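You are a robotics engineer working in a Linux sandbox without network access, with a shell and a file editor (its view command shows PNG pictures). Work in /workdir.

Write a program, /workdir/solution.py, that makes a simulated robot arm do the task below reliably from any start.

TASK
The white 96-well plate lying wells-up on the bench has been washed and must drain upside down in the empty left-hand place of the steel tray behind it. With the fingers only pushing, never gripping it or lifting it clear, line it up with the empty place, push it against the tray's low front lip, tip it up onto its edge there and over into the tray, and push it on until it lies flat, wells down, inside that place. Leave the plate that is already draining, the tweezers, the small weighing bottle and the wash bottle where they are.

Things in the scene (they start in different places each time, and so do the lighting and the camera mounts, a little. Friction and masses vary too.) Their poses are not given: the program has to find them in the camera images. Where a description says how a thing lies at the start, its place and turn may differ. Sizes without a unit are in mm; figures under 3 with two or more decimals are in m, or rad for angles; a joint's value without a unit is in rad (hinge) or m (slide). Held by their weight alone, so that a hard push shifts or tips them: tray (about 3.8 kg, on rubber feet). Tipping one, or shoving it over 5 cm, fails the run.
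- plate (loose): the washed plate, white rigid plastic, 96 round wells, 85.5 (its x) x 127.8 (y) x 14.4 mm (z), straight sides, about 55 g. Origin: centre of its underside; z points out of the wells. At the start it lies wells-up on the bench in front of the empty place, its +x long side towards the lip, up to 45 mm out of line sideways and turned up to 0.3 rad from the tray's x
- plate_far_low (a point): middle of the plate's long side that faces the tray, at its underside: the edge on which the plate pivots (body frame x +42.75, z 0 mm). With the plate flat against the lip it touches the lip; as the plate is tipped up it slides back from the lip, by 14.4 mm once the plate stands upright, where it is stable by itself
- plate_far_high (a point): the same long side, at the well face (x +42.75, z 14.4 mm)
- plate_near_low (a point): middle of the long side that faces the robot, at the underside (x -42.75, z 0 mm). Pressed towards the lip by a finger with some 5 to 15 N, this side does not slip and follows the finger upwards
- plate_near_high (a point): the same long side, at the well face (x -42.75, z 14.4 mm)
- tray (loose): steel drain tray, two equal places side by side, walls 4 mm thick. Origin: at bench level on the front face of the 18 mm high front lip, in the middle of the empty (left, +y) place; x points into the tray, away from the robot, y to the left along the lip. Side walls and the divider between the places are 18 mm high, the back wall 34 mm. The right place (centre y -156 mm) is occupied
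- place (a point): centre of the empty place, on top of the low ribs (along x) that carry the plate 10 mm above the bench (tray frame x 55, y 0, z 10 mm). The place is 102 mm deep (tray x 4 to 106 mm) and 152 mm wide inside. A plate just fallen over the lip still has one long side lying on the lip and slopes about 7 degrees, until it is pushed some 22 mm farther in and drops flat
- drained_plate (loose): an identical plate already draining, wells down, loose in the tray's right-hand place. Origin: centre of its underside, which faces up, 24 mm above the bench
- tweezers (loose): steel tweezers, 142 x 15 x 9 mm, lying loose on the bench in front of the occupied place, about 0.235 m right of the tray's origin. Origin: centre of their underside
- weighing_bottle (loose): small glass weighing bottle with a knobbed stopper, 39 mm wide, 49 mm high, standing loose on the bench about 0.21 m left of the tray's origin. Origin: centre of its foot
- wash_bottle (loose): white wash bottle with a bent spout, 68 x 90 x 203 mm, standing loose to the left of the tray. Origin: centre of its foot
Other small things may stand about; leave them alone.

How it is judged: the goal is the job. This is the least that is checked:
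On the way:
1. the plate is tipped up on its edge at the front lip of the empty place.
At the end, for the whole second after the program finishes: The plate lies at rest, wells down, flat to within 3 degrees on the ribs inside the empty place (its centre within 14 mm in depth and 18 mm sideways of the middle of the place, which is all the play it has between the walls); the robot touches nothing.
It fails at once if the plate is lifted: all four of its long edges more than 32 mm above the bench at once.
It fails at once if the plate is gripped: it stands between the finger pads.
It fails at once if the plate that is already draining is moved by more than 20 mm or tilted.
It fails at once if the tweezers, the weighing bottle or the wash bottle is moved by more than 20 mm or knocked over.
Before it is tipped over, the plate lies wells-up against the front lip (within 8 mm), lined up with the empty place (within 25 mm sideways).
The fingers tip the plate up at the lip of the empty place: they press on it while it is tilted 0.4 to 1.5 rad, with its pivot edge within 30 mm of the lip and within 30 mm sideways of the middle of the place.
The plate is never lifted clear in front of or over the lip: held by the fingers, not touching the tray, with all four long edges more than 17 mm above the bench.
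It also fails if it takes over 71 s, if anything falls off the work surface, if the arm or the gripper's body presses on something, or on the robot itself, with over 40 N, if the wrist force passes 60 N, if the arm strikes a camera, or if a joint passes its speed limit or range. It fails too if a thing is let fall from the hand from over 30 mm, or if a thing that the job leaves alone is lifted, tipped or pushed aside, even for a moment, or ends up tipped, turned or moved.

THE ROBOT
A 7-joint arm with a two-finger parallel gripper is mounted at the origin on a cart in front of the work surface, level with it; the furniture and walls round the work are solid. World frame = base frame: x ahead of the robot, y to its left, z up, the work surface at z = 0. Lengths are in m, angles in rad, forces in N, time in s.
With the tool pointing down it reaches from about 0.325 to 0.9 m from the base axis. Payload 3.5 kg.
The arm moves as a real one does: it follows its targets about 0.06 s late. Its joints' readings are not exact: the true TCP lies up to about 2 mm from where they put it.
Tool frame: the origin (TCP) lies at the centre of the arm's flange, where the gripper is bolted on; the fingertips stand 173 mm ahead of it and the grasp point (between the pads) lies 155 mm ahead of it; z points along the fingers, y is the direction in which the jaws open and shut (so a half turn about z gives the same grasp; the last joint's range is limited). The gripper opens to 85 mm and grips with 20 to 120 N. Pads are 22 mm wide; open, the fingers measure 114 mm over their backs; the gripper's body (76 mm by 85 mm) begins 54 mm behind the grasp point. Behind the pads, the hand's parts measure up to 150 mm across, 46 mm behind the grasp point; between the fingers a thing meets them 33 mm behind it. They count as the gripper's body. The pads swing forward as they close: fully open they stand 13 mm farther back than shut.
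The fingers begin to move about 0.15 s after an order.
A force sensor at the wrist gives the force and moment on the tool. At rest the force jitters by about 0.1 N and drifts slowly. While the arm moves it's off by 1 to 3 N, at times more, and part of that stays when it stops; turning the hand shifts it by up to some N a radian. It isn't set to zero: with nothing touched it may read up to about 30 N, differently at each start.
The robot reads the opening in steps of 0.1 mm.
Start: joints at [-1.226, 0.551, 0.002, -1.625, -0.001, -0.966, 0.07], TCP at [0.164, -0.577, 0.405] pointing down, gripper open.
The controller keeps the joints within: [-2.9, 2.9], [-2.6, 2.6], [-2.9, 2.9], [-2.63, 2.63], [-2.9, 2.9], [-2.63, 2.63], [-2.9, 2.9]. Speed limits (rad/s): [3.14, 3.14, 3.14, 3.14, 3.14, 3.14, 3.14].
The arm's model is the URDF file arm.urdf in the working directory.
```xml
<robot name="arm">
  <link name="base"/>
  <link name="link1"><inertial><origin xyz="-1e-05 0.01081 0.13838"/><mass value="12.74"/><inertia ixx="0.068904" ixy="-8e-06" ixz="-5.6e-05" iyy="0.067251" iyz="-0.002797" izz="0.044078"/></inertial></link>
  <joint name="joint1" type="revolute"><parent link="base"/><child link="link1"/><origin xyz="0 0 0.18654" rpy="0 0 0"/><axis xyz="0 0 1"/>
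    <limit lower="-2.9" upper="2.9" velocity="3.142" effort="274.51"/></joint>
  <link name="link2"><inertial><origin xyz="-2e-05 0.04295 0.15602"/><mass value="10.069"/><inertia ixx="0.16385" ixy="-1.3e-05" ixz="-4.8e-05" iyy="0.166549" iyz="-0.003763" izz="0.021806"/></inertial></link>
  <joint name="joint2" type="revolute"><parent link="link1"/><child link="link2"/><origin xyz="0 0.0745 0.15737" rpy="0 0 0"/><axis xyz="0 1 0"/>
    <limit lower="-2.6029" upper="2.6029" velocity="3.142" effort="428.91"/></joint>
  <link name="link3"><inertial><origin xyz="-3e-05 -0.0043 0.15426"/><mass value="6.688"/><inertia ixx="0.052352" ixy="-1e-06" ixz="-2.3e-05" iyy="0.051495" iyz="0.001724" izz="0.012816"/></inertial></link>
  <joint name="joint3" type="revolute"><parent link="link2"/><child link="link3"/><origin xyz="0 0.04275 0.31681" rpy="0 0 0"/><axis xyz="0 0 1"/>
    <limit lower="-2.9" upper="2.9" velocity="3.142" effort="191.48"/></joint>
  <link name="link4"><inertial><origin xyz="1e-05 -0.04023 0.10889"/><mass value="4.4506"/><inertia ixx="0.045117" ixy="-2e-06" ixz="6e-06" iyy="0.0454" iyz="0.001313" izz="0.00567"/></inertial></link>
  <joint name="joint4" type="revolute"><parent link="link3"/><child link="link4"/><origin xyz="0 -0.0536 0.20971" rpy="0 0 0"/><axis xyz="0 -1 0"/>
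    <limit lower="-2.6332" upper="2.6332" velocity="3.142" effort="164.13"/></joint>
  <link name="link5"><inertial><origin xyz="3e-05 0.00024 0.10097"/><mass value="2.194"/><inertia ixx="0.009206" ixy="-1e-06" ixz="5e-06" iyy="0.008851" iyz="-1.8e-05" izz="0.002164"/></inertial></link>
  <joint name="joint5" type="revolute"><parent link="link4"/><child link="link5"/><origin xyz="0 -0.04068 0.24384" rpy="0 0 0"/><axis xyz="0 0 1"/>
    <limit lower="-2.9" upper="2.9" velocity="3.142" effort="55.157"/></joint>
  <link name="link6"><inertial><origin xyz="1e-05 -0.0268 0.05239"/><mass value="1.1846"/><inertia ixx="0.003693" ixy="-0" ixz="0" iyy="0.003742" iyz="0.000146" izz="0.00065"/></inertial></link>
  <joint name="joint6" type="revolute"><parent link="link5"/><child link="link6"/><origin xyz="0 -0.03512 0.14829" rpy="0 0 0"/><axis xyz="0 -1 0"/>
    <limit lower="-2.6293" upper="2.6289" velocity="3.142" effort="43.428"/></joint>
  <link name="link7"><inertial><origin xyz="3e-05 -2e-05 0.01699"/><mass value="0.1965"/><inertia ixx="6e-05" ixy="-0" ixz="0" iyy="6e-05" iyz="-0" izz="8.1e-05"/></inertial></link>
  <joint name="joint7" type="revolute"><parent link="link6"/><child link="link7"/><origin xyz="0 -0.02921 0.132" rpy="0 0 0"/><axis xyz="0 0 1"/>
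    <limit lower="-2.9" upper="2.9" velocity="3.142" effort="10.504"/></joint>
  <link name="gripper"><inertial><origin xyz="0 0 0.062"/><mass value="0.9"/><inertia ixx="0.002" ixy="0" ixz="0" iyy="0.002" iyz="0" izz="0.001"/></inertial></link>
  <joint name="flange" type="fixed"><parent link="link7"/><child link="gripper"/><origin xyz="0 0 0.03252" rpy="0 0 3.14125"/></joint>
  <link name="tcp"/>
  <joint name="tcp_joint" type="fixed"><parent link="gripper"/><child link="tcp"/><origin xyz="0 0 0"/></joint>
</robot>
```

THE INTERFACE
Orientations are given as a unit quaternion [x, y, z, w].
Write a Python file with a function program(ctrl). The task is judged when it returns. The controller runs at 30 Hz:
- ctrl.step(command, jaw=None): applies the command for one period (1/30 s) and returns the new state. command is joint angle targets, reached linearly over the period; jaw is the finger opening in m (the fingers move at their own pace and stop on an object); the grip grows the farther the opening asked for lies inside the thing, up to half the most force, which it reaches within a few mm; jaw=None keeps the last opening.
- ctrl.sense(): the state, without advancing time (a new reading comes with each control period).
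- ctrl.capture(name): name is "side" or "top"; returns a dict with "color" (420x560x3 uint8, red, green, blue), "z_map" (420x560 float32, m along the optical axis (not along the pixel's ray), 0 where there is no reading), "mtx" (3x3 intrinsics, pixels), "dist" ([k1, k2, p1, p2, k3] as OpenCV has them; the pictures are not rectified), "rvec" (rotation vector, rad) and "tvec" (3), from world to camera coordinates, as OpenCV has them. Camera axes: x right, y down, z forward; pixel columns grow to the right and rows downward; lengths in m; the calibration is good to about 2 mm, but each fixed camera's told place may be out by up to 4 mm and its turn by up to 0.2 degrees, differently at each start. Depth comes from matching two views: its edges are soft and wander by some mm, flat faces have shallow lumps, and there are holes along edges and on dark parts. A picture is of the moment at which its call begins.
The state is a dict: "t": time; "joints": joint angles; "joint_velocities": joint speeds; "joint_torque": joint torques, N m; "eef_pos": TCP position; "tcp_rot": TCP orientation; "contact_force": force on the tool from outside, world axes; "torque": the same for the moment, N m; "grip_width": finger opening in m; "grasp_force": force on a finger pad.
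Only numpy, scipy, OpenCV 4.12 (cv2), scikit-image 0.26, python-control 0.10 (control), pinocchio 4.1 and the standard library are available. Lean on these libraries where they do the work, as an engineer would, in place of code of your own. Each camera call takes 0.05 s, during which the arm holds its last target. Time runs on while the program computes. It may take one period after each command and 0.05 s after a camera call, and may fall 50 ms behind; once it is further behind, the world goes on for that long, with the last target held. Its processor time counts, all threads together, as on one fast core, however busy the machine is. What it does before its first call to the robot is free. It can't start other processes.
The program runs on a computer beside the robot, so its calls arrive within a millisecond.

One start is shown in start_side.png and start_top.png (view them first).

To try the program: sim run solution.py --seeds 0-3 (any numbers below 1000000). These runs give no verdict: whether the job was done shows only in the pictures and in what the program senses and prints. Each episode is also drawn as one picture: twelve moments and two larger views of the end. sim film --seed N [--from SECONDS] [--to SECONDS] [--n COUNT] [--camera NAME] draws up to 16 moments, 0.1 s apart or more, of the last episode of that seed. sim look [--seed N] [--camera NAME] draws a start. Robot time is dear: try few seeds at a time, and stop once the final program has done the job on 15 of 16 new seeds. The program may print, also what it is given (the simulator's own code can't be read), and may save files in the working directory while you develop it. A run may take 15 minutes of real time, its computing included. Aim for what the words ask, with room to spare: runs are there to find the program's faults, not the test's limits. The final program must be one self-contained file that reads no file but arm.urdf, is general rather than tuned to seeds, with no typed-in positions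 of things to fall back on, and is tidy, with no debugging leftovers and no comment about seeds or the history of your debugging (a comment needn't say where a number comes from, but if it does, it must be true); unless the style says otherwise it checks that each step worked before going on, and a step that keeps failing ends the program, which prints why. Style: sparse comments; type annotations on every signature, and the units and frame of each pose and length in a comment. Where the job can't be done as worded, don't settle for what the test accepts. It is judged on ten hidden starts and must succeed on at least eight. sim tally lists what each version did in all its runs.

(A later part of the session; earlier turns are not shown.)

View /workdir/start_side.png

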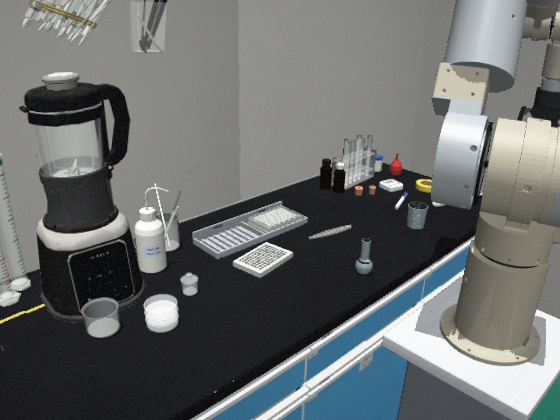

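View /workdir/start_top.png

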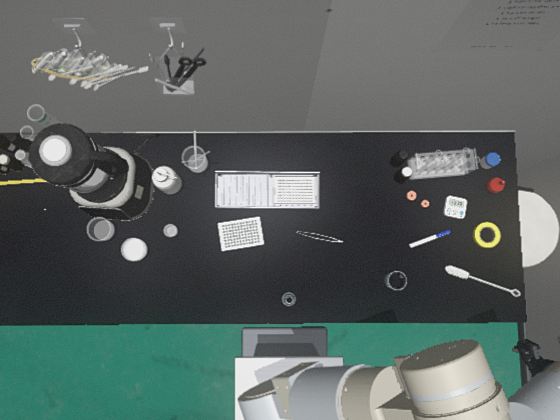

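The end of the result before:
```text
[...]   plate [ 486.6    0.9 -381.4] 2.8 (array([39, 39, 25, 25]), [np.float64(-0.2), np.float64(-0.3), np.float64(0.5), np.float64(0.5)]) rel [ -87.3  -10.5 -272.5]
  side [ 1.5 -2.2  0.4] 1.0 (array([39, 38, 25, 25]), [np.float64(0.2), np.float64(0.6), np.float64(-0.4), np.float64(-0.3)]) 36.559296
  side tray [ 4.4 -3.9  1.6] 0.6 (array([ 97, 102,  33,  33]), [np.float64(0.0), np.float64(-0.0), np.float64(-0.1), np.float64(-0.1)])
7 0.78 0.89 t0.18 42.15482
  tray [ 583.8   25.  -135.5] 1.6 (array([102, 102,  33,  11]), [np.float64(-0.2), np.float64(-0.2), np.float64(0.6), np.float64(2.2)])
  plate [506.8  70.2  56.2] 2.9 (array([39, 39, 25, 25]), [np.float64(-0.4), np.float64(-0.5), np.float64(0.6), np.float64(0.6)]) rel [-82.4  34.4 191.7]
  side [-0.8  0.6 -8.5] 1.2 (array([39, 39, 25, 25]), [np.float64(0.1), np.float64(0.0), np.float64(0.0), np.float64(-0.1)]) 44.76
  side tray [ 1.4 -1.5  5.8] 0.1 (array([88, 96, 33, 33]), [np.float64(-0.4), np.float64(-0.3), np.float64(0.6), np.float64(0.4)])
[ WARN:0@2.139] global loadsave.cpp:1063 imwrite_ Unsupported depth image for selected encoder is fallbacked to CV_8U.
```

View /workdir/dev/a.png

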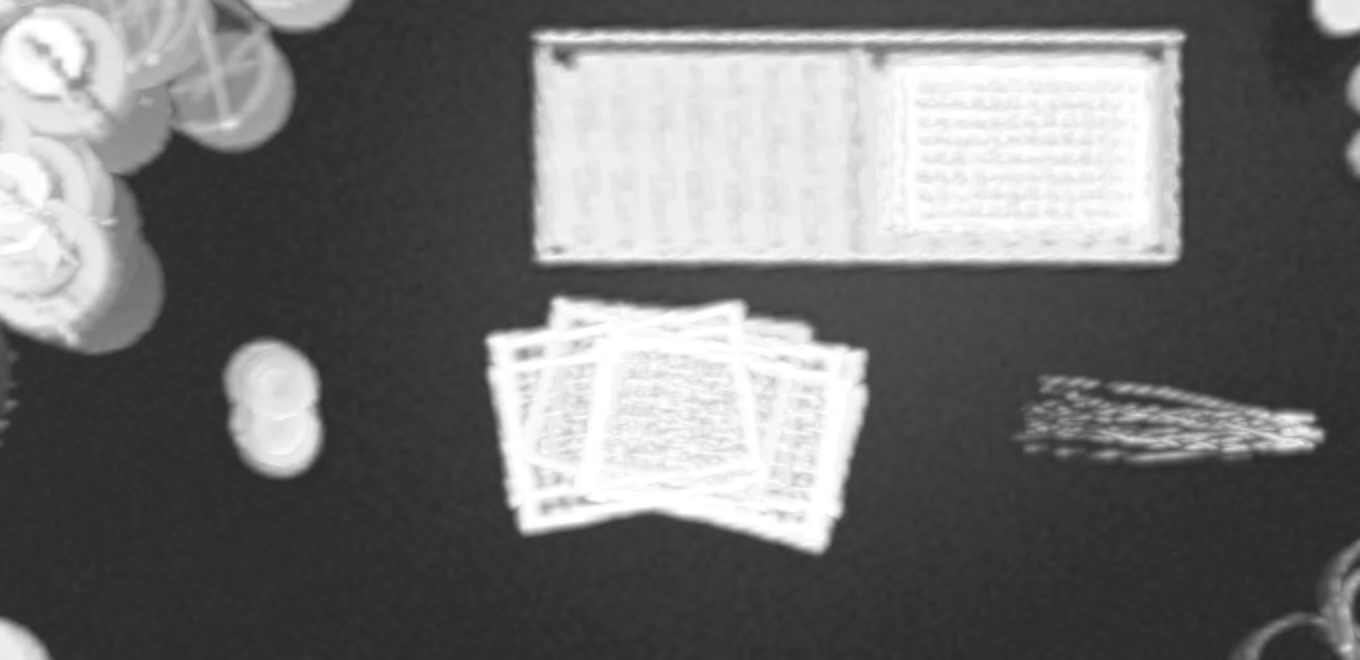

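```bash
cd /workdir; cat > dev/exp1.py <<'E'
import numpy as np, pinocchio as pin, pickle, sys
sys.path.insert(0,'/workdir/dev')
from vis import *
np.set_printoptions(precision=2,suppress=True,linewidth=160)
M=pin.buildModelFromUrdf('arm.urdf');D=M.createData();F=M.getFrameId('tcp');FREE=[0,1,3,4,5,6]
def fk(q):
    pin.framesForwardKinematics(M,D,q);T=D.oMf[F];return T.translation+.173*T.rotation[:,2],T.rotation.copy()
def ik(q,p,yaw):
    c,s=np.cos(yaw),np.sin(yaw);R=np.array([[c,s,0],[s,-c,0],[0,0,-1.]]);q=q.copy()
    for _ in range(30):
        J=pin.computeFrameJacobian(M,D,q,F,pin.LOCAL_WORLD_ALIGNED);pin.framesForwardKinematics(M,D,q);T=D.oMf[F]
        e=np.r_[p+[0,0,.173]-T.translation,pin.log3(R@T.rotation.T)]
        if abs(e).max()<1e-7:break
        d=np.linalg.solve(J[:,FREE],e);q[FREE]+=d*min(1,.3/abs(d).max())
    return q
def program(ctrl):
    v=View(ctrl.capture('top')); xy,m=plan(v); v.bench=np.median(v.sample(np.dstack([xy,0*xy[...,0]])))
    s,tr=search(xy,m,TRAY,np.arange(-.6,.61,.04));tr=fit(v,TRAY,tr)[0]
    R3=np.eye(3);R3[:2,:2]=rot2(tr[2]);O=np.r_[tr[:2],0]
    S=dict(q=ctrl.sense()['joints'].copy(),p=None,yaw=0.)
    log=[]
    def st(q):
        s=ctrl.step(q,0.);S['q']=q;S['m']=(fk(s['joints'])[0]-O)@R3;S['f']=s['contact_force']@R3;S['s']=s
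        log.append(np.r_[s['t'],(fk(q)[0]-O)@R3,S['m'],S['f']])
    def put(p,yaw=None):
        if yaw is not None:S['yaw']=yaw
        S['p']=np.array(p,float);st(ik(S['q'],O+R3@S['p'],tr[2]+S['yaw']))
    def go(p,T,yaw=None):
        a=S['p'];y0=S['yaw'];y1=y0 if yaw is None else yaw
        for u in np.linspace(0,1,int(T*30)+1)[1:]:
            u=u**3*(10-15*u+6*u*u);put(a+(np.array(p)-a)*u,y0+(y1-y0)*u)
    def hold(n):
        f=[]
        for _ in range(n):st(S['q']);f.append(S['f'])
        return np.mean(f[-4:],0)
    def touch(d,name,v=.008,show=False):
        d=np.array(d,float);f0=hold(10);print(name,'start',S['p']*1e3,S['m']*1e3,f0)
        for k in range(200):
            put(S['p']+d*v/30)
            if -(S['f']-f0)@d>3:break
        if show: print(np.array([np.r_[l[0],l[1:7]*1e3,l[7:]-f0] for l in log[-k::4]+log[-4:]]))
        f=hold(8)-f0;print('  stop',S['p']*1e3,S['m']*1e3,f)
        for j in range(3):
            if abs(f@d)>12:break
            put(S['p']+d*.0002);f=hold(6)-f0;print('   +',S['p']*1e3,S['m']*1e3,f)
        go(S['p']-d*.01,.4)
    q0=S['q'];q1=ik(q0,O+R3@[-.03,.13,.15],tr[2]);print(q1)
    for u in np.linspace(0,1,90): st(q0+(q1-q0)*u**3*(10-15*u+6*u*u))
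    S['p']=np.array([-.03,.13,.15]);hold(10);print('sag',S['p']*1e3,S['m']*1e3,S['s']['joints']-q1,S['s']['grip_width'])
    go([-.03,-.13,.1],1.5);go([-.03,-.13,.02],1)
    touch([0,0,-1],'bench',show=True);z=S['p'][2]-.0095
    go([-.025,-.13,z+.004],.6);touch([1,0,0],'lip side',show=True)
    go([-.03,-.13,z+.004],1.5,np.pi/2);touch([1,0,0],'lip back z4')
    go([-.03,-.13,z+.012],.5);touch([1,0,0],'lip back z12')
    go([-.03,-.13,.1],1,0);go([.04,.11,.1],1.3);go([.04,.11,z+.004],1);touch([0,-1,0],'left wall')
    ims=[ctrl.capture('side')];pickle.dump(ims,open('dev/e1.pkl','wb'))
E
sim run dev/exp1.py --seeds 0; ls pics
```

```text
seed 0: ran (31.86 s, 0.09 s of it while the program computed)
  peaks (forces smoothed over 0.04 s; joint_speed as a share of its limit): {'wrist_N': 13.33, 'joint_speed': 0.93}
  printed:
    [ 0.23  0.71  0.   -1.57 -0.   -0.86  0.48]
    sag [-30. 130. 150.] [-29.78 129.42 150.01] [-0.  0. -0. -0. -0. -0.  0.] 0.0
    bench start [ -30. -130.   20.] [ -29.74 -129.67   20.24] [  1.5   15.14 -25.59]
    [[   6.38  -30.   -130.     19.47  -29.74 -129.67   20.24    0.19    0.14   -0.15]
     [   6.51  -30.   -130.     18.4   -29.35 -129.64   19.78   -0.39   -0.34    0.13]
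     [   6.64  -30.   -130.     17.33  -29.75 -129.65   18.15    0.18   -0.07    0.29]
     [   6.78  -30.   -130.     16.27  -29.92 -129.65   16.77   -0.1    -0.06    0.07]
     [   6.91  -30.   -130.     15.2   -29.95 -129.73   15.62   -0.43    0.27    0.36]
     [   7.04  -30.   -130.     14.13  -29.96 -129.79   14.52   -0.07   -0.06    0.24]
     [   7.17  -30.   -130.     13.07  -29.97 -129.81   13.44   -0.33    0.27    0.35]
     [   7.31  -30.   -130.     12.    -29.96 -129.83   12.37    0.22    0.14    0.1 ]
     [   7.44  -30.   -130.     10.93  -29.97 -129.82   11.3    -0.12    0.16   -0.08]
     [   7.58  -30.   -130.      9.87  -29.98 -129.89   10.24    0.36    0.27   -0.11]
     [   7.71  -30.   -130.      8.8   -29.99 -130.01    9.2     0.1     0.37    0.06]
     [   7.84  -30.   -130.      7.73  -29.99 -130.01    8.13    0.39    0.25    0.17]
     [   7.97  -30.   -130.      6.67  -29.99 -129.97    7.06    0.03   -0.05    0.05]
     [   8.11  -30.   -130.      5.6   -30.   -129.98    5.99    0.3     0.14    0.33]
     [   8.24  -30.   -130.      4.53  -30.   -129.98    4.92    0.13    0.04    0.47]
     [   8.38  -30.   -130.      3.47  -29.99 -129.99    3.86    0.09   -0.41    0.18]
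     [   8.51  -30.   -130.      2.4   -29.99 -129.99    2.79   -0.08    0.36    0.21]
     [   8.64  -30.   -130.      1.33  -29.99 -129.99    1.73    0.08   -0.56    0.11]
     [   8.78  -30.   -130.      0.27  -30.   -129.99    0.65    0.72    0.06    0.15]
     [   8.91  -30.   -130.     -0.8   -30.02 -129.98   -0.42    0.06   -0.24    0.29]
     [   8.84  -30.   -130.     -0.27  -30.01 -129.99    0.12   -0.07    0.02    0.08]
     [   8.88  -30.   -130.     -0.53  -30.02 -129.98   -0.15   -0.01   -0.09   -0.11]
     [   8.91  -30.   -130.     -0.8   -30.02 -129.98   -0.42    0.06   -0.24    0.29]
     [   8.94  -30.   -130.     -1.07  -30.   -129.98   -0.5    -1.43    0.55    4.06]]
      stop [ -30.   -130.     -1.07] [ -29.99 -130.     -0.53] [-1.56  1.36  8.98]
       + [ -30.   -130.     -1.27] [ -29.99 -130.     -0.54] [-1.7   1.48  9.3 ]
       + [ -30.   -130.     -1.47] [ -29.99 -130.01   -0.55] [-2.07  1.6  11.26]
       + [ -30.   -130.     -1.67] [ -29.98 -130.01   -0.56] [-2.52  1.81 13.26]
    lip side start [ -25.   -130.      2.83] [ -25.24 -130.12    2.47] [  1.29  15.11 -25.48]
    [[  11.31  -24.47 -130.      2.83  -25.23 -130.16    2.54   -0.13   -0.21   -0.05]
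     [  11.44  -23.4  -130.      2.83  -23.65 -130.04    3.16    0.3    -0.39   -0.64]
     [  11.57  -22.33 -130.      2.83  -22.37 -130.11    3.44    0.22    0.04    0.05]
     [  11.71  -21.27 -130.      2.83  -21.57 -130.13    3.09    0.19   -0.07    0.15]
     [  11.84  -20.2  -130.      2.83  -20.58 -130.14    2.92    0.25   -0.25    0.01]
     [  11.97  -19.13 -130.      2.83  -19.54 -130.13    2.87    0.69   -0.17   -0.21]
     [  12.11  -18.07 -130.      2.83  -18.48 -130.13    2.85    0.51   -0.08   -0.04]
     [  12.24  -17.   -130.      2.83  -17.42 -130.13    2.84    0.31    0.23   -0.2 ]
     [  12.38  -15.93 -130.      2.83  -16.35 -130.13    2.84   -0.03    0.22   -0.2 ]
     [  12.51  -14.87 -130.      2.83  -15.43 -130.13    2.83   -0.35    0.63    0.46]
     [  12.64  -13.8  -130.      2.83  -15.43 -130.15    2.72   -2.72    0.51    2.33]
     [  12.57  -14.33 -130.      2.83  -15.43 -130.14    2.77   -1.32    0.42    1.31]
     [  12.61  -14.07 -130.      2.83  -15.43 -130.15    2.75   -2.04    0.52    1.76]
     [  12.64  -13.8  -130.      2.83  -15.43 -130.15    2.72   -2.72    0.51    2.33]
     [  12.68  -13.53 -130.      2.83  -15.42 -130.15    2.69   -3.42    0.43    2.52]]
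      stop [ -13.53 -130.      2.83] [ -15.42 -130.17    2.59] [-4.98  0.74  3.56]
       + [ -13.33 -130.      2.83] [ -15.41 -130.16    2.6 ] [-5.6   0.82  4.01]
       + [ -13.13 -130.      2.83] [ -15.41 -130.17    2.59] [-6.06  0.79  4.49]
       + [ -12.93 -130.      2.83] [ -15.41 -130.17    2.59] [-6.54  0.83  4.92]
    lip back z4 start [ -30.   -130.      2.83] [ -29.89 -129.94    2.82] [  3.03  11.28 -25.59]
      stop [ -16.4  -130.      2.83] [ -17.95 -130.03    2.63] [-5.03  0.23  2.91]
       + [ -16.2  -130.      2.83] [ -17.91 -130.04    2.61] [-6.8   0.46  3.81]
       + [ -16.   -130.      2.83] [ -17.89 -130.04    2.59] [-7.72  0.47  4.56]
       + [ -15.8  -130.      2.83] [ -17.88 -130.04    2.59] [-8.09  0.58  5.14]
    lip back z12 start [ -30.   -130.     10.83] [ -29.77 -130.02   11.06] [  2.82  11.39 -25.42]
      stop [ -14.27 -130.     10.83] [ -15.8  -130.01   10.62] [-4.66  0.72  3.05]
       + [ -14.07 -130.     10.83] [ -15.72 -130.     10.61] [-6.21  0.7   3.17]
       + [ -13.87 -130.     10.83] [ -15.67 -130.     10.58] [-6.91  0.85  3.83]
       + [ -13.67 -130.     10.83] [ -15.65 -130.     10.56] [-7.55  0.75  4.38]
    left wall start [ 40.   110.     2.83] [ 40.32 109.88   3.28] [  1.4   14.89 -25.58]
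      stop [40.   90.8   2.83] [40.05 92.11  2.88] [-0.33  4.35  0.53]
       + [40.   90.6   2.83] [40.05 92.08  2.86] [-0.44  5.92  1.11]
       + [40.   90.4   2.83] [40.05 92.06  2.86] [-0.49  6.55  1.5 ]
       + [40.   90.2   2.83] [40.05 92.05  2.87] [-0.28  6.91  1.02]
seed 0 drawn, picture: /workdir/pics/film_9_0.png
1 run
film_9_0.png
```

View /workdir/pics/film_9_0.png

```bash
cd /workdir; sim film --seed 0 --camera nosuch; python -c "
import pickle,cv2
c=pickle.load(open('dev/e1.pkl','rb'))[0]
cv2.imwrite('dev/a.png',cv2.resize(c['color'][100:320,150:400,::-1],None,fx=4,fy=4,interpolation=cv2.INTER_CUBIC))"
```

View /workdir/dev/a.png

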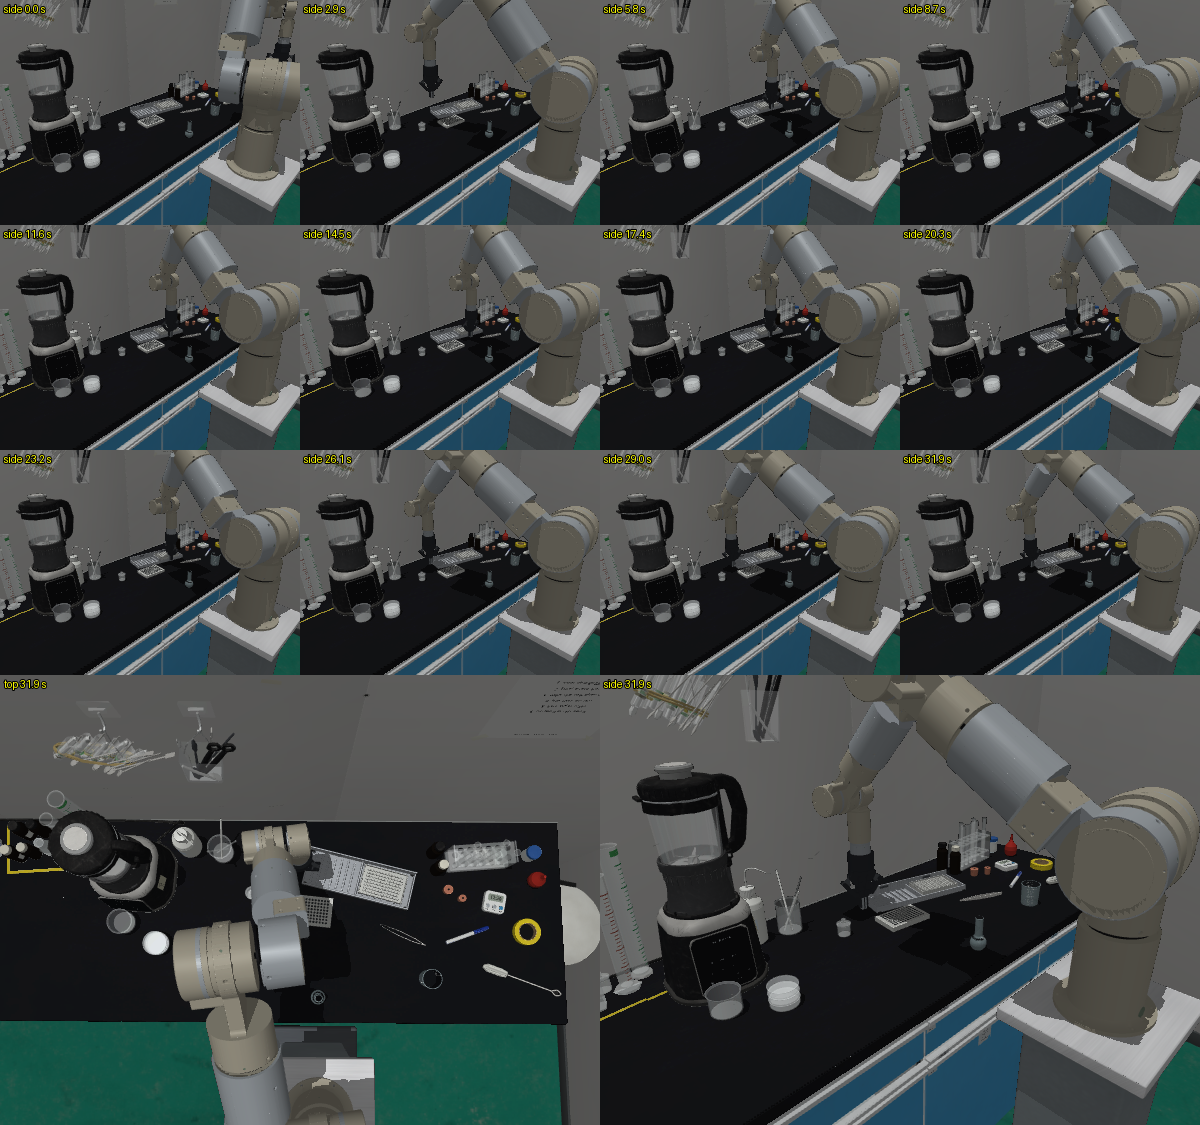

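```text
refused: cameras: side, top
```

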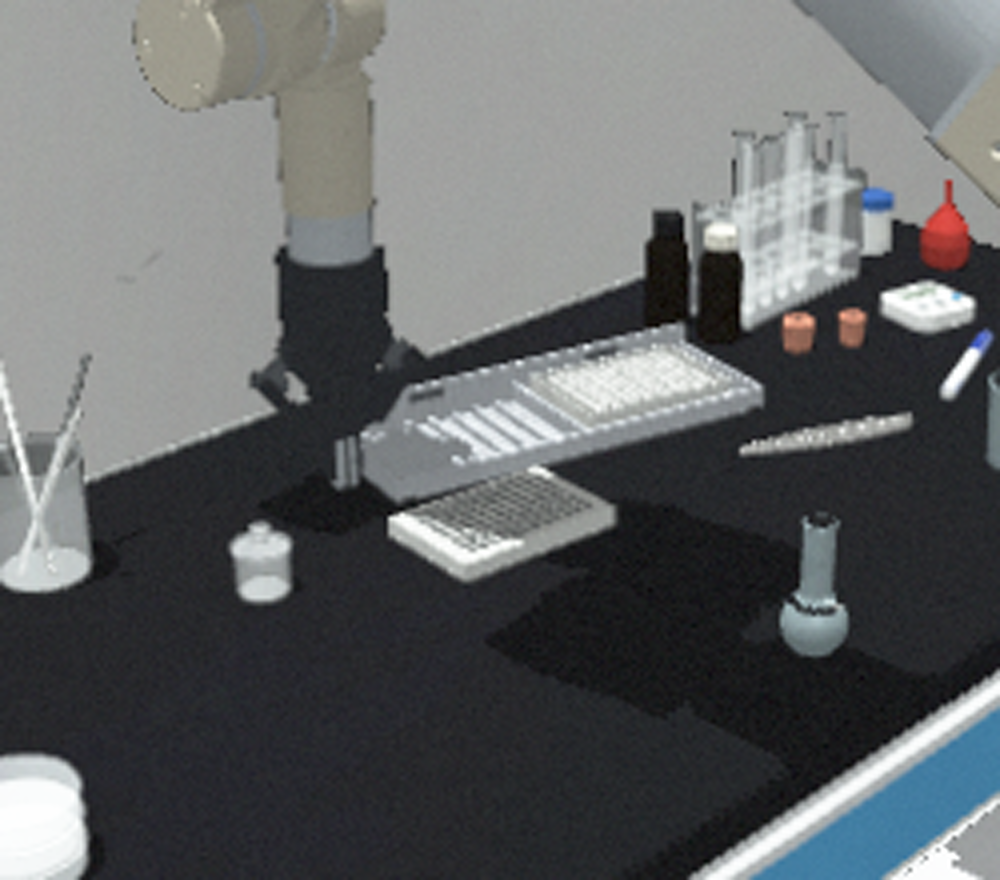

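```bash
cd /workdir; cat > solution.py <<'E'
"""Turn the washed 96-well plate over into the empty place of the drain tray by pushing.

Lengths are in m, angles in rad, forces in N, time in s.
World frame: the robot's base frame, z = 0 on the bench.
Tray frame: origin at bench level on the lip's front face, in the middle of the empty
place; x into the tray, y to the left, z up.
A planar pose is (x, y, yaw). The fingers stay shut and point straight down; the "tip"
is the point midway between their ends.
"""
from dataclasses import dataclass
from typing import Any

import cv2
import numpy as np
import pinocchio as pin
from scipy.ndimage import map_coordinates
from scipy.optimize import least_squares
from scipy.spatial.transform import Rotation

Array = np.ndarray

DT = 1 / 30  # s
DEADLINE = 68.0  # s
TRIES = 3
X, Y, Z = np.eye(3)

PLATE_X, PLATE_Y, PLATE_Z = 0.0855, 0.1278, 0.0144  # m, plate frame
LIP_Z, RIB_Z, PLACE_X = 0.018, 0.010, 0.055  # m, tray frame

TIP_AHEAD = 0.173  # m, from the TCP along tool z
FINGER_X, FINGER_Y = 0.011, 0.0115  # m, half sizes of the shut fingers' ends, tool frame

# Heights of the tip, m, tray frame.
ARRIVE_Z = 0.15
HOVER_Z = 0.065
CLEAR_Z = 0.105  # above the upright plate
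LOW_Z = 0.004
SIDE_Z = 0.010  # above the tweezers, below the plate's top
TOPPLE_Z = 0.065
OVER_LIP_Z = LIP_Z + 0.0025

GAP = 0.012  # m, left between fingers and plate on the way down
IN_LINE = 0.004  # m, tolerance along tray y
TOUCH_FORCE, TIP_FORCE, STOP_FORCE = 4.0, 10.0, 25.0  # N

REACH = (slice(0.33, 0.83, 0.003), slice(-0.45, 0.45, 0.003))  # m, world x and y searched
CELL = REACH[0].step  # m


class StepFailed(Exception):
    """A step could not be done; the message says why."""


@dataclass(frozen=True)
class Outline:
    """A box standing on the bench; m, in its own frame."""

    low: tuple[float, float]
    high: tuple[float, float]
    tops: tuple[float, float, float, float]  # heights of the -x, +x, -y and +y sides

    def covers(self, xy: Array, pose: Array, margin: float = 0.0) -> Array:
        """Which points lie within margin (m); xy (m) and planar pose share a frame."""
        local = (xy - pose[:2]) @ turn(pose[2])
        return np.all((local > np.subtract(self.low, margin))
                      & (local < np.add(self.high, margin)), axis=-1)


PLATE = Outline((-PLATE_X / 2, -PLATE_Y / 2), (PLATE_X / 2, PLATE_Y / 2), (PLATE_Z,) * 4)
TRAY = Outline((0.0, -0.236), (0.110, 0.080), (LIP_Z, 0.034, LIP_Z, LIP_Z))


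def turn(yaw: float) -> Array:
    return Rotation.from_euler("z", yaw).as_matrix()[:2, :2]


def compose(frame: Array, pose: Array) -> Array:
    """A planar pose (m, rad) given in frame, expressed in that frame's parent."""
    return np.r_[frame[:2] + turn(frame[2]) @ pose[:2], frame[2] + pose[2]]


def relative(frame: Array, pose: Array) -> Array:
    """A planar pose (m, rad) given in the parent of frame, expressed in frame."""
    return np.r_[(pose[:2] - frame[:2]) @ turn(frame[2]), pose[2] - frame[2]]


def ease(duration: float) -> Array:
    """Minimum-jerk progress from 0 to 1, one value per period."""
    u = np.linspace(0, 1, int(np.ceil(duration / DT)) + 1)[1:]
    return u**3 * (10 - 15 * u + 6 * u**2)


class View:
    """One camera picture. All points and poses are in the world frame (m, rad)."""

    def __init__(self, shot: dict[str, Any]) -> None:
        self.shot = shot
        self.grey = cv2.cvtColor(shot["color"], cv2.COLOR_RGB2GRAY).astype(np.float32)
        self.rotation = Rotation.from_rotvec(shot["rvec"]).as_matrix()
        self.eye = -self.rotation.T @ shot["tvec"]

    def brightness(self, xy: Array, z: float) -> Array:
        points = np.insert(xy.reshape(-1, 2), 2, z, axis=1)
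        lens = [self.shot[key] for key in ("rvec", "tvec", "mtx", "dist")]
        u, v = cv2.projectPoints(points, *lens)[0].reshape(-1, 2).T
        return map_coordinates(self.grey, [v, u], order=1, mode="nearest").reshape(xy.shape[:-1])

    def cloud(self) -> Array:
        v, u = np.nonzero(self.shot["z_map"])
        pixels = np.c_[u, v].astype(np.float32)[:, None]
        rays = cv2.undistortPoints(pixels, self.shot["mtx"], self.shot["dist"])[:, 0]
        points = np.insert(rays, 2, 1.0, axis=1) * self.shot["z_map"][v, u, None]
        return points @ self.rotation + self.eye

    def edge(self, line: Array, outward: Array, z: float, reach: float) -> Array:
        """Points within reach (m) of line, at height z, where bright gives way to bench."""
        pitch, blur = 0.001, 0.005  # m
        offsets = np.arange(-reach - blur, reach + blur, pitch)
        profiles = self.brightness(line[:, None] + offsets[:, None] * outward, z)
        found = []
        for point, profile in zip(line, profiles):
            bench = np.median(profile[-3:])
            lit = np.flatnonzero(profile > bench + 25)
            if not len(lit) or lit[-1] >= len(profile) - 3:
                continue
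            start = max(lit[-1] - int(blur / pitch), 0)
            level = (bench + profile[start:lit[-1] + 1].max()) / 2
            i = np.flatnonzero(profile[:-3] > level)[-1]
            share = (profile[i] - level) / max(profile[i] - profile[i + 1], 1e-3)
            found.append(point + (offsets[i] + min(share, 1.0) * pitch) * outward)
        return np.reshape(found, (-1, 2))

    def fit(self, outline: Outline, pose: Array, sides: tuple[int, ...],
            reach: float) -> tuple[Array, float]:
        """Refine a planar pose on the silhouette; also returns the share of it that fits."""
        for span in (reach, reach / 2, 0.006):
            rows, wanted = [], 0
            for side in sides:
                axis, upper = divmod(side, 2)
                normal = np.eye(2)[axis] * (1 if upper else -1)
                along = np.arange(outline.low[1 - axis] + 0.006,
                                  outline.high[1 - axis] - 0.005, 0.003)
                limit = (outline.high if upper else outline.low)[axis]
                line = np.insert(along[:, None], axis, limit, axis=1) @ turn(pose[2]).T + pose[:2]
                outward = turn(pose[2]) @ normal
                faces_camera = outward @ (self.eye[:2] - line[0]) > 0
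                found = self.edge(line, outward, 0.0 if faces_camera else outline.tops[side], span)
                rows += [(*point, *normal, limit * normal[axis]) for point in found]
                wanted += len(line)
            if len(rows) < wanted / 4:
                return pose, 0.0
            result = least_squares(edge_errors, pose, loss="soft_l1", f_scale=0.001,
                                   x_scale=[1, 1, 10], args=(np.array(rows),))
            pose = result.x
        return pose, np.sum(np.abs(result.fun) < 0.003) / wanted


def edge_errors(pose: Array, rows: Array) -> Array:
    """Distances (m) from their sides of rows: world x, y, body-frame normal, side's offset."""
    return np.sum((rows[:, :2] - pose[:2]) @ turn(pose[2]) * rows[:, 2:4], axis=1) - rows[:, 4]


def match(outline: Outline, grid: Array, bright: Array, yaws: Array) -> Array:
    """Rough planar pose (m, rad, world) of a bright outline with dark bench around it."""
    rim = 0.012  # m
    middle = np.add(outline.low, outline.high) / 2
    n = int((np.linalg.norm(outline.high - middle) + rim) / CELL)
    window = np.dstack(np.mgrid[-n:n + 1, -n:n + 1]) * CELL
    candidates = []
    for yaw in yaws:
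        pose = np.r_[-turn(yaw) @ middle, yaw]
        core = outline.covers(window, pose)
        ring = outline.covers(window, pose, rim) & ~core
        score = cv2.filter2D(bright.astype(np.float32), -1, core / core.sum() - ring / ring.sum(),
                             borderType=cv2.BORDER_CONSTANT)
        peak = np.unravel_index(score.argmax(), score.shape)
        candidates.append((score[peak], pose + np.r_[grid[peak], 0]))
    return max(candidates, key=lambda candidate: candidate[0])[1]


class Eyes:
    """Finds tray and plate from above, then follows the plate with the side camera."""

    NEAR_AND_ENDS = (0, 2, 3)

    def __init__(self, ctrl: Any) -> None:
        self.ctrl = ctrl
        grid = np.dstack(np.mgrid[REACH])
        for _ in range(TRIES):
            top, side = View(ctrl.capture("top")), View(ctrl.capture("side"))
            plan = top.brightness(grid, PLATE_Z).astype(np.uint8)
            bright = cv2.threshold(plan, 0, 1, cv2.THRESH_OTSU)[1] > 0
            tray = match(TRAY, grid, bright, np.arange(-0.6, 0.61, 0.04))
            tray, tray_share = top.fit(TRAY, tray, (0, 1, 2, 3), 0.012)
            bright &= ~TRAY.covers(grid, tray, 0.004)
            plate = match(PLATE, grid, bright, tray[2] + np.arange(-0.48, 0.49, 0.06))
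            plate, plate_share = top.fit(PLATE, plate, (0, 1, 2, 3), 0.010)
            seen, side_share = side.fit(PLATE, plate, self.NEAR_AND_ENDS, 0.025)
            if min(tray_share, plate_share, side_share) > 0.6:
                break
        else:
            raise StepFailed("cannot find the tray and the plate in the pictures")
        # Planar poses (m, rad): the tray in the world as each camera places it, and the
        # plate in the tray frame.
        self.tray = tray
        self.plate = relative(tray, plate)
        self.side_tray = compose(seen, relative(plate, tray))

    def follow_plate(self, guess: Array) -> Array:
        """The flat-lying plate's planar pose near guess (both m, rad, tray frame)."""
        for _ in range(TRIES):
            view = View(self.ctrl.capture("side"))
            starts = [compose(self.side_tray, guess * [1, 1, keep]) for keep in (0, 1)]
            pose, share = max((view.fit(PLATE, start, self.NEAR_AND_ENDS, 0.020)
                               for start in starts), key=lambda fit: fit[1])
            if share > 0.6:
                self.plate = relative(self.side_tray, pose)
                return self.plate
        raise StepFailed("lost sight of the plate on the bench")

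    def plate_stands(self) -> bool:
        """Whether something stands upright at the lip; the tip must be at CLEAR_Z."""
        points = View(self.ctrl.capture("side")).cloud()
        xy = points[(points[:, 2] > 0.045) & (points[:, 2] < 0.075), :2]
        x, y = ((xy - self.side_tray[:2]) @ turn(self.side_tray[2])).T
        count = np.sum((np.abs(x) < 0.04) & (np.abs(y) < PLATE_Y / 2))
        return count > 80


class Hand:
    """Moves the tip. Positions (m), directions and forces (N) are in the tray frame."""

    MOVING_JOINTS = [0, 1, 3, 4, 5, 6]

    def __init__(self, ctrl: Any, model: pin.Model, tray: Array) -> None:
        """tray: its planar pose (m, rad, world)."""
        self.ctrl, self.model, self.data = ctrl, model, model.createData()
        self.tcp = model.getFrameId("tcp")
        self.origin = np.r_[tray[:2], 0.0]  # m, world
        self.axes = Rotation.from_euler("z", tray[2]).as_matrix()
        self.state = ctrl.sense()
        self.joints = np.array(self.state["joints"])
        self.zero = np.array(self.state["contact_force"])
        self.target = self.position

    @property
    def position(self) -> Array:
        ahead = Rotation.from_quat(self.state["tcp_rot"]).apply(TIP_AHEAD * Z)
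        return (self.state["eef_pos"] + ahead - self.origin) @ self.axes

    @property
    def force(self) -> Array:
        return (self.state["contact_force"] - self.zero) @ self.axes

    def correct_frame(self, shift: Array) -> None:
        """Move the tray frame's origin by shift (m, tray frame)."""
        self.origin = self.origin + self.axes @ shift
        self.target = self.target - shift

    def solve(self, tip: Array) -> Array:
        goal = self.origin + self.axes @ tip + TIP_AHEAD * Z
        down = self.axes @ np.diag([1.0, -1.0, -1.0])
        joints = self.joints.copy()
        for _ in range(50):
            pin.framesForwardKinematics(self.model, self.data, joints)
            now = self.data.oMf[self.tcp]
            error = np.r_[goal - now.translation, pin.log3(down @ now.rotation.T)]
            if np.abs(error).max() < 1e-6:
                return joints
            jacobian = pin.computeFrameJacobian(self.model, self.data, joints, self.tcp,
                                                pin.LOCAL_WORLD_ALIGNED)
            change = np.linalg.solve(jacobian[:, self.MOVING_JOINTS], error)
            joints[self.MOVING_JOINTS] += change * min(1.0, 0.3 / np.abs(change).max())
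        raise StepFailed("a point is out of the arm's reach")

    def send(self, joints: Array) -> None:
        self.joints = joints
        self.state = self.ctrl.step(joints, jaw=0.0)

    def step(self, tip: Array) -> None:
        self.target = tip
        self.send(self.solve(tip))
        if np.linalg.norm(self.force) > STOP_FORCE:
            raise StepFailed("the hand met too great a force")
        if self.state["t"] > DEADLINE:
            raise StepFailed("out of time")

    def wait(self, duration: float) -> None:
        for _ in range(round(duration / DT)):
            self.step(self.target)

    def tare(self) -> None:
        self.wait(0.1)
        readings = []
        for _ in range(3):
            self.wait(DT)
            readings.append(self.state["contact_force"])
        self.zero = np.mean(readings, axis=0)

    def swing_to(self, tip: Array) -> None:
        start, goal = self.joints, self.solve(tip)
        for u in ease(1.0 + np.abs(goal - start).max()):
            self.send(start + u * (goal - start))
        self.target = tip
        self.tare()

    def move(self, tip: Array) -> None:
        start = self.target
        for u in ease(0.15 + 2.2 * np.sqrt(np.linalg.norm(tip - start))):
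            self.step(start + u * (tip - start))

    def move_to_height(self, z: float) -> None:
        self.move(np.r_[self.target[:2], z])

    def slide(self, tip: Array, speed: float) -> bool:
        """Move straight at speed (m/s); stop and return True on meeting resistance."""
        start = self.target
        length = np.linalg.norm(tip - start)
        count = max(int(np.ceil(length / (speed * DT))), 1)
        for u in np.arange(1, count + 1) / count:
            self.step(start + u * (tip - start))
            if -self.force @ (tip - start) > TOUCH_FORCE * length:
                return True
        return False

    def lower_at(self, tip: Array, slow_from: float) -> bool:
        """Go over tip and down, gently below height slow_from (m); False if it lands early."""
        self.move(np.r_[tip[:2], self.target[2]])
        self.move_to_height(slow_from)
        self.tare()
        if not self.slide(tip, 0.018):
            self.wait(0.1)
            if self.force[2] < TOUCH_FORCE:
                return True
        self.move_to_height(slow_from)
        return False

    def feel_height(self, xy: Array, expected: float, slow_from: float) -> float:
        """Height (m) of the surface under xy; the lowest height tried if there is none."""
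        reach = 0.005  # m
        if self.lower_at(np.r_[xy, expected + reach], slow_from):
            self.slide(np.r_[xy, expected - reach], 0.007)
        height = self.position[2]
        self.move_to_height(slow_from)
        return height

    def back_off(self) -> None:
        """Rise clear of everything, whatever the force and the time."""
        start = self.target
        for u in ease(1.2):
            self.send(self.solve(start + u * (ARRIVE_Z - start[2]) * Z))


def behind(plate: Array, y: float) -> float:
    """Tip x at which fingers at y touch the plate's near side; m, rad, tray frame."""
    slope = np.tan(plate[2])
    face = plate[0] - PLATE_X / 2 / np.cos(plate[2]) - (y - plate[1]) * slope
    return face - FINGER_Y * abs(slope) - FINGER_X


def beside(plate: Array) -> float:
    """Distance (m, along tray y) from the plate's centre of a tip touching its end."""
    return PLATE_Y / 2 / np.cos(plate[2]) + FINGER_X * abs(np.tan(plate[2])) + FINGER_Y


def arc(tilt: float) -> Array:
    """Where the pressed spot on the plate's near side is at a tilt (rad); m, tray frame."""
    return np.array([-PLATE_X * np.cos(tilt) - (PLATE_Z - LOW_Z) * np.sin(tilt), 0.0,
                     PLATE_X * np.sin(tilt) + LOW_Z * np.cos(tilt)])


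class Job:
    """The steps of the task. Positions and planar poses are in the tray frame (m, rad)."""

    SEATED = np.array([-PLATE_X / 2, 0.0, 0.0])

    def __init__(self, eyes: Eyes, hand: Hand) -> None:
        self.eyes, self.hand = eyes, hand

    def run(self) -> None:
        self.find_bench()
        for _ in range(TRIES):
            self.seat()
            if self.tip_up():
                break
            self.look(self.SEATED)
        else:
            raise StepFailed("the plate would not stand up on its edge")
        if not any(self.push_over() for _ in range(TRIES)):
            raise StepFailed("the plate would not fall into the tray")
        if not any(self.push_in(extra) for extra in (0.0, 0.005)):
            raise StepFailed("the plate does not lie flat in the place")

    def look(self, guess: Array) -> Array:
        self.hand.move_to_height(HOVER_Z)
        self.hand.move(np.r_[guess[:2], HOVER_Z])
        return self.eyes.follow_plate(guess)

    def find_bench(self) -> None:
        plate = self.eyes.plate
        spot = np.array([behind(plate, plate[1]) - 1.3 * GAP, plate[1]])
        self.hand.swing_to(np.r_[spot, ARRIVE_Z])
        height = self.hand.feel_height(spot, 0.0, PLATE_Z + 0.005)
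        if abs(height) > 0.004:
            raise StepFailed("did not feel the bench where it should be")
        self.hand.correct_frame(height * Z)
        self.hand.move_to_height(0.03)

    def seat(self) -> None:
        """Bring the plate in line with the place and flat against the lip."""
        plate = self.eyes.plate
        for _ in range(TRIES + 1):
            if abs(plate[1]) > IN_LINE:
                plate = self.line_up(plate)
            if abs(plate[1]) < 2 * IN_LINE:
                self.push_to_lip(plate)
                self.hand.move(self.hand.target - 0.005 * X)
                plate = self.look(self.SEATED + plate[1] * Y)
            if np.all(np.abs(plate - self.SEATED) < [0.004, 1.5 * IN_LINE, 0.04]):
                return
        raise StepFailed("could not get the plate lined up against the lip")

    def line_up(self, plate: Array) -> Array:
        hand, side = self.hand, np.sign(plate[1])
        starts = (np.array([plate[0], plate[1] + side * (beside(plate) + gap), SIDE_Z])
                  for gap in (GAP, 1.6 * GAP))
        if not any(hand.lower_at(start, PLATE_Z + 0.004) for start in starts):
            raise StepFailed("no room for the fingers beside the plate")
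        end = np.array([plate[0], side * beside(plate * [1, 1, 0.5]), SIDE_Z])
        blocked = hand.slide(end, 0.03)
        hand.wait(0.1)
        hand.move(hand.target + side * 0.005 * Y)
        plate = self.look(plate * [1, 0, 1])
        if not blocked:
            # Where the plate stopped shows how far the arm and the cameras disagree.
            hand.correct_frame((end[1] - side * beside(plate) - plate[1]) * Y)
        return plate

    def push_to_lip(self, plate: Array) -> None:
        """Push until the lip resists; the fingers are left pressing on the plate."""
        hand = self.hand
        y = plate[1] + 0.05 * plate[2]  # towards the trailing corner, to square the plate
        starts = (np.array([behind(plate, y) - gap, y, LOW_Z]) for gap in (GAP, 1.6 * GAP))
        if not any(hand.lower_at(start, PLATE_Z + 0.004) for start in starts):
            raise StepFailed("no room for the fingers behind the plate")
        contact = np.array([behind(self.SEATED, y), y, LOW_Z])
        if not (hand.slide(contact - GAP * X, 0.03) or hand.slide(contact + 0.016 * X, 0.012)):
            raise StepFailed("did not feel the plate meet the lip")

    def tip_up(self) -> bool:
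        """Raise the near side along its arc while pressing it towards the pivot."""
        hand = self.hand
        self.push_to_lip(self.SEATED)
        hand.correct_frame((hand.position[0] - behind(self.SEATED, 0.0)) * X)
        squeeze = hand.target[0] - hand.position[0]  # m, commanded past the arc
        gain = 0.0006  # m/s per N
        progress = (1 - np.cos(np.linspace(0, np.pi, round(9.0 / DT)))) / 2
        slack = 0
        for tilt in np.r_[np.zeros(round(0.7 / DT)), np.radians(88) * progress]:
            inward = np.array([np.cos(tilt), 0.0, -np.sin(tilt)])
            press = -hand.force @ inward
            slack = slack + 1 if press < 0.2 * TIP_FORCE else 0
            if slack * DT > 0.7:
                break
            squeeze += gain * (TIP_FORCE - press) * DT
            hand.step(arc(tilt) - FINGER_X * X + squeeze * inward)
        hand.slide(hand.target - (max(squeeze, 0.0) + 0.003) * inward, 0.01)
        hand.move_to_height(CLEAR_Z)
        hand.wait(0.2)
        return self.eyes.plate_stands()

    def push_over(self) -> bool:
        hand = self.hand
        start = np.array([-PLATE_Z - FINGER_X - GAP, 0.0, TOPPLE_Z])
        hand.move(np.r_[start[:2], CLEAR_Z])
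        hand.move(start)
        hand.tare()
        hand.slide(np.array([0.012 - FINGER_X, 0.0, TOPPLE_Z]), 0.025)
        hand.move_to_height(CLEAR_Z)
        hand.wait(0.2)
        return not self.eyes.plate_stands()

    def push_in(self, extra: float) -> bool:
        """Push the plate to extra (m) past the place's middle, then feel if it lies flat."""
        hand = self.hand
        overhang = 0.025  # m, in front of the lip
        start = np.array([-overhang - GAP - FINGER_X, 0.0, OVER_LIP_Z])
        if not hand.lower_at(start, 0.042):
            raise StepFailed("no room for the fingers behind the fallen plate")
        hand.slide(np.array([PLACE_X - PLATE_X / 2 - FINGER_X + extra, 0.0, OVER_LIP_Z]), 0.025)
        hand.wait(0.2)
        hand.move(hand.target - 0.004 * X)
        hand.move_to_height(0.045)
        flat = RIB_Z + PLATE_Z
        height = hand.feel_height(np.array([PLACE_X - 0.015, 0.0]), flat, 0.04)
        return abs(height - flat) < 0.002


def program(ctrl: Any) -> None:
    model = pin.buildModelFromUrdf("arm.urdf")
    hand = None
    try:
        eyes = Eyes(ctrl)
        hand = Hand(ctrl, model, eyes.tray)
        Job(eyes, hand).run()
        print("Done: the plate lies flat in the empty place.")
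    except StepFailed as failure:
        print(f"Stopped: {failure}.")
    if hand is not None:
        hand.back_off()
E
cat > dev/wrap.py <<'E'
import sys, pickle, numpy as np, cv2
sys.path.insert(0,'/workdir')
import solution as S
np.set_printoptions(precision=1,suppress=True,linewidth=170)
G={'log':[],'shots':[]}
def hook(cls,name,fmt=lambda r:r):
    f=getattr(cls,name)
    def g(self,*a):
        t=G['ctrl'].sense()['t'];r=f(self,*a)
        print(f"{t:5.1f}-{G['ctrl'].sense()['t']:5.1f} {name}",*[x*1e3 for x in a if isinstance(x,np.ndarray)],'->',fmt(r));return r
    setattr(cls,name,g)
mm=lambda r:np.round(r*1e3,1)
hook(S.Eyes,'follow_plate',mm);hook(S.Hand,'feel_height',mm);hook(S.Hand,'correct_frame')
for n in('tip_up','push_over','push_in'):hook(S.Job,n)
_fit=S.View.fit
def fit(self,*a):
    r=_fit(self,*a);G.setdefault('sh',[]).append(round(float(r[1]),2));return r
S.View.fit=fit
_ps=S.Eyes.plate_stands
def ps(self):
    r=_ps(self);p=S.View(G['shots'][-1][1]).cloud();xy=p[(p[:,2]>.045)&(p[:,2]<.075),:2];x,y=((xy-self.side_tray[:2])@S.turn(self.side_tray[2])).T
    G.setdefault('cnt',[]).append(int(((abs(x)<.04)&(abs(y)<.064)).sum()));return r
S.Eyes.plate_stands=ps
_st=S.Hand.step
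def st(self,p):
    _st(self,p);G['log'].append(np.r_[self.state['t'],self.target*1e3,self.position*1e3,self.force,sys._getframe(1).f_code.co_name=='tip_up'])
S.Hand.step=st
_run=S.Job.run
def run(self):
    G['job']=self;print('tray',self.eyes.tray*1e3,'plate',self.eyes.plate*1e3,'side-top',(self.eyes.side_tray-self.eyes.tray)*1e3);_run(self)
S.Job.run=run
class P:
    def __init__(s,c):s.c=c;s.step=c.step;s.sense=c.sense
    def capture(s,n):
        r=s.c.capture(n);G['shots'].append((n,r));return r
def program(ctrl):
    G['ctrl']=ctrl;S.program(P(ctrl));L=np.array(G['log']);T=L[L[:,-1]>0][21:]
    print('shares',G['sh'],'counts',G.get('cnt'),'end',round(ctrl.sense()['t'],1))
    if len(T):
        F=np.linalg.norm(T[:,7:10],axis=1);print('tip force %.1f..%.1f'%(F.min(),F.max()),'end pos',T[-1,4:7])
    j=G['job'];h=j.hand;h.swing_to.__func__
    q=h.joints.copy()
    if ctrl.sense()['t']<67:
        for u in S.ease(1.6):ctrl.step(q-[u*.9,0,0,0,0,0,0])
        for _ in range(4):ctrl.step(q-[.9,0,0,0,0,0,0])
    G['shots']+=[(n,ctrl.capture(n)) for n in('side','top')]
    key='%d_%d'%tuple(j.eyes.tray[:2]*1e3);print('key',key)
    pickle.dump(dict(log=L,shots=G['shots'],tray=j.eyes.tray,side=j.eyes.side_tray),open(f'dev/r_{key}.pkl','wb'))
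E
sim run dev/wrap.py --seeds 0
```

```text
seed 0: ran (49.96 s, 0.19 s of it while the program computed)
  peaks (forces smoothed over 0.04 s; joint_speed as a share of its limit): {'wrist_N': 13.68, 'joint_speed': 0.35}
  printed:
    tray [ 630.7  -28.8 -243.8] plate [-71.6  37.2 137.2] side-top [-14.3  12.2   3. ]
      2.9-  6.4 feel_height [-142.9   37.2] -> -0.4
      6.4-  6.4 correct_frame [-0.  -0.  -0.4] -> None
     12.5- 12.5 follow_plate [-71.6   0.  137.2] -> [-78.2   5.3  39.4]
     12.5- 12.5 correct_frame [-0.  -4.9 -0. ] -> None
     18.8- 18.8 follow_plate [-42.8   5.3   0. ] -> [-44.7   2.9 -10.3]
     22.1- 22.1 correct_frame [-4.9 -0.  -0. ] -> None
     18.8- 33.0 tip_up -> True
     33.0- 36.7 push_over -> True
     42.6- 45.6 feel_height [40.  0.] -> 24.4
     36.7- 45.6 push_in -> True
    Done: the plate lies flat in the empty place.
    shares [1.0, 1.0, 1.0, 1.0, 1.0, 0.96, 0.96] counts [297, 0] end 46.8
    tip force 7.5..14.4 end pos [-23.2  -0.8  84.9]
    key 630_-28
seed 0 drawn, picture: /workdir/pics/film_10_0.png
1 run
```

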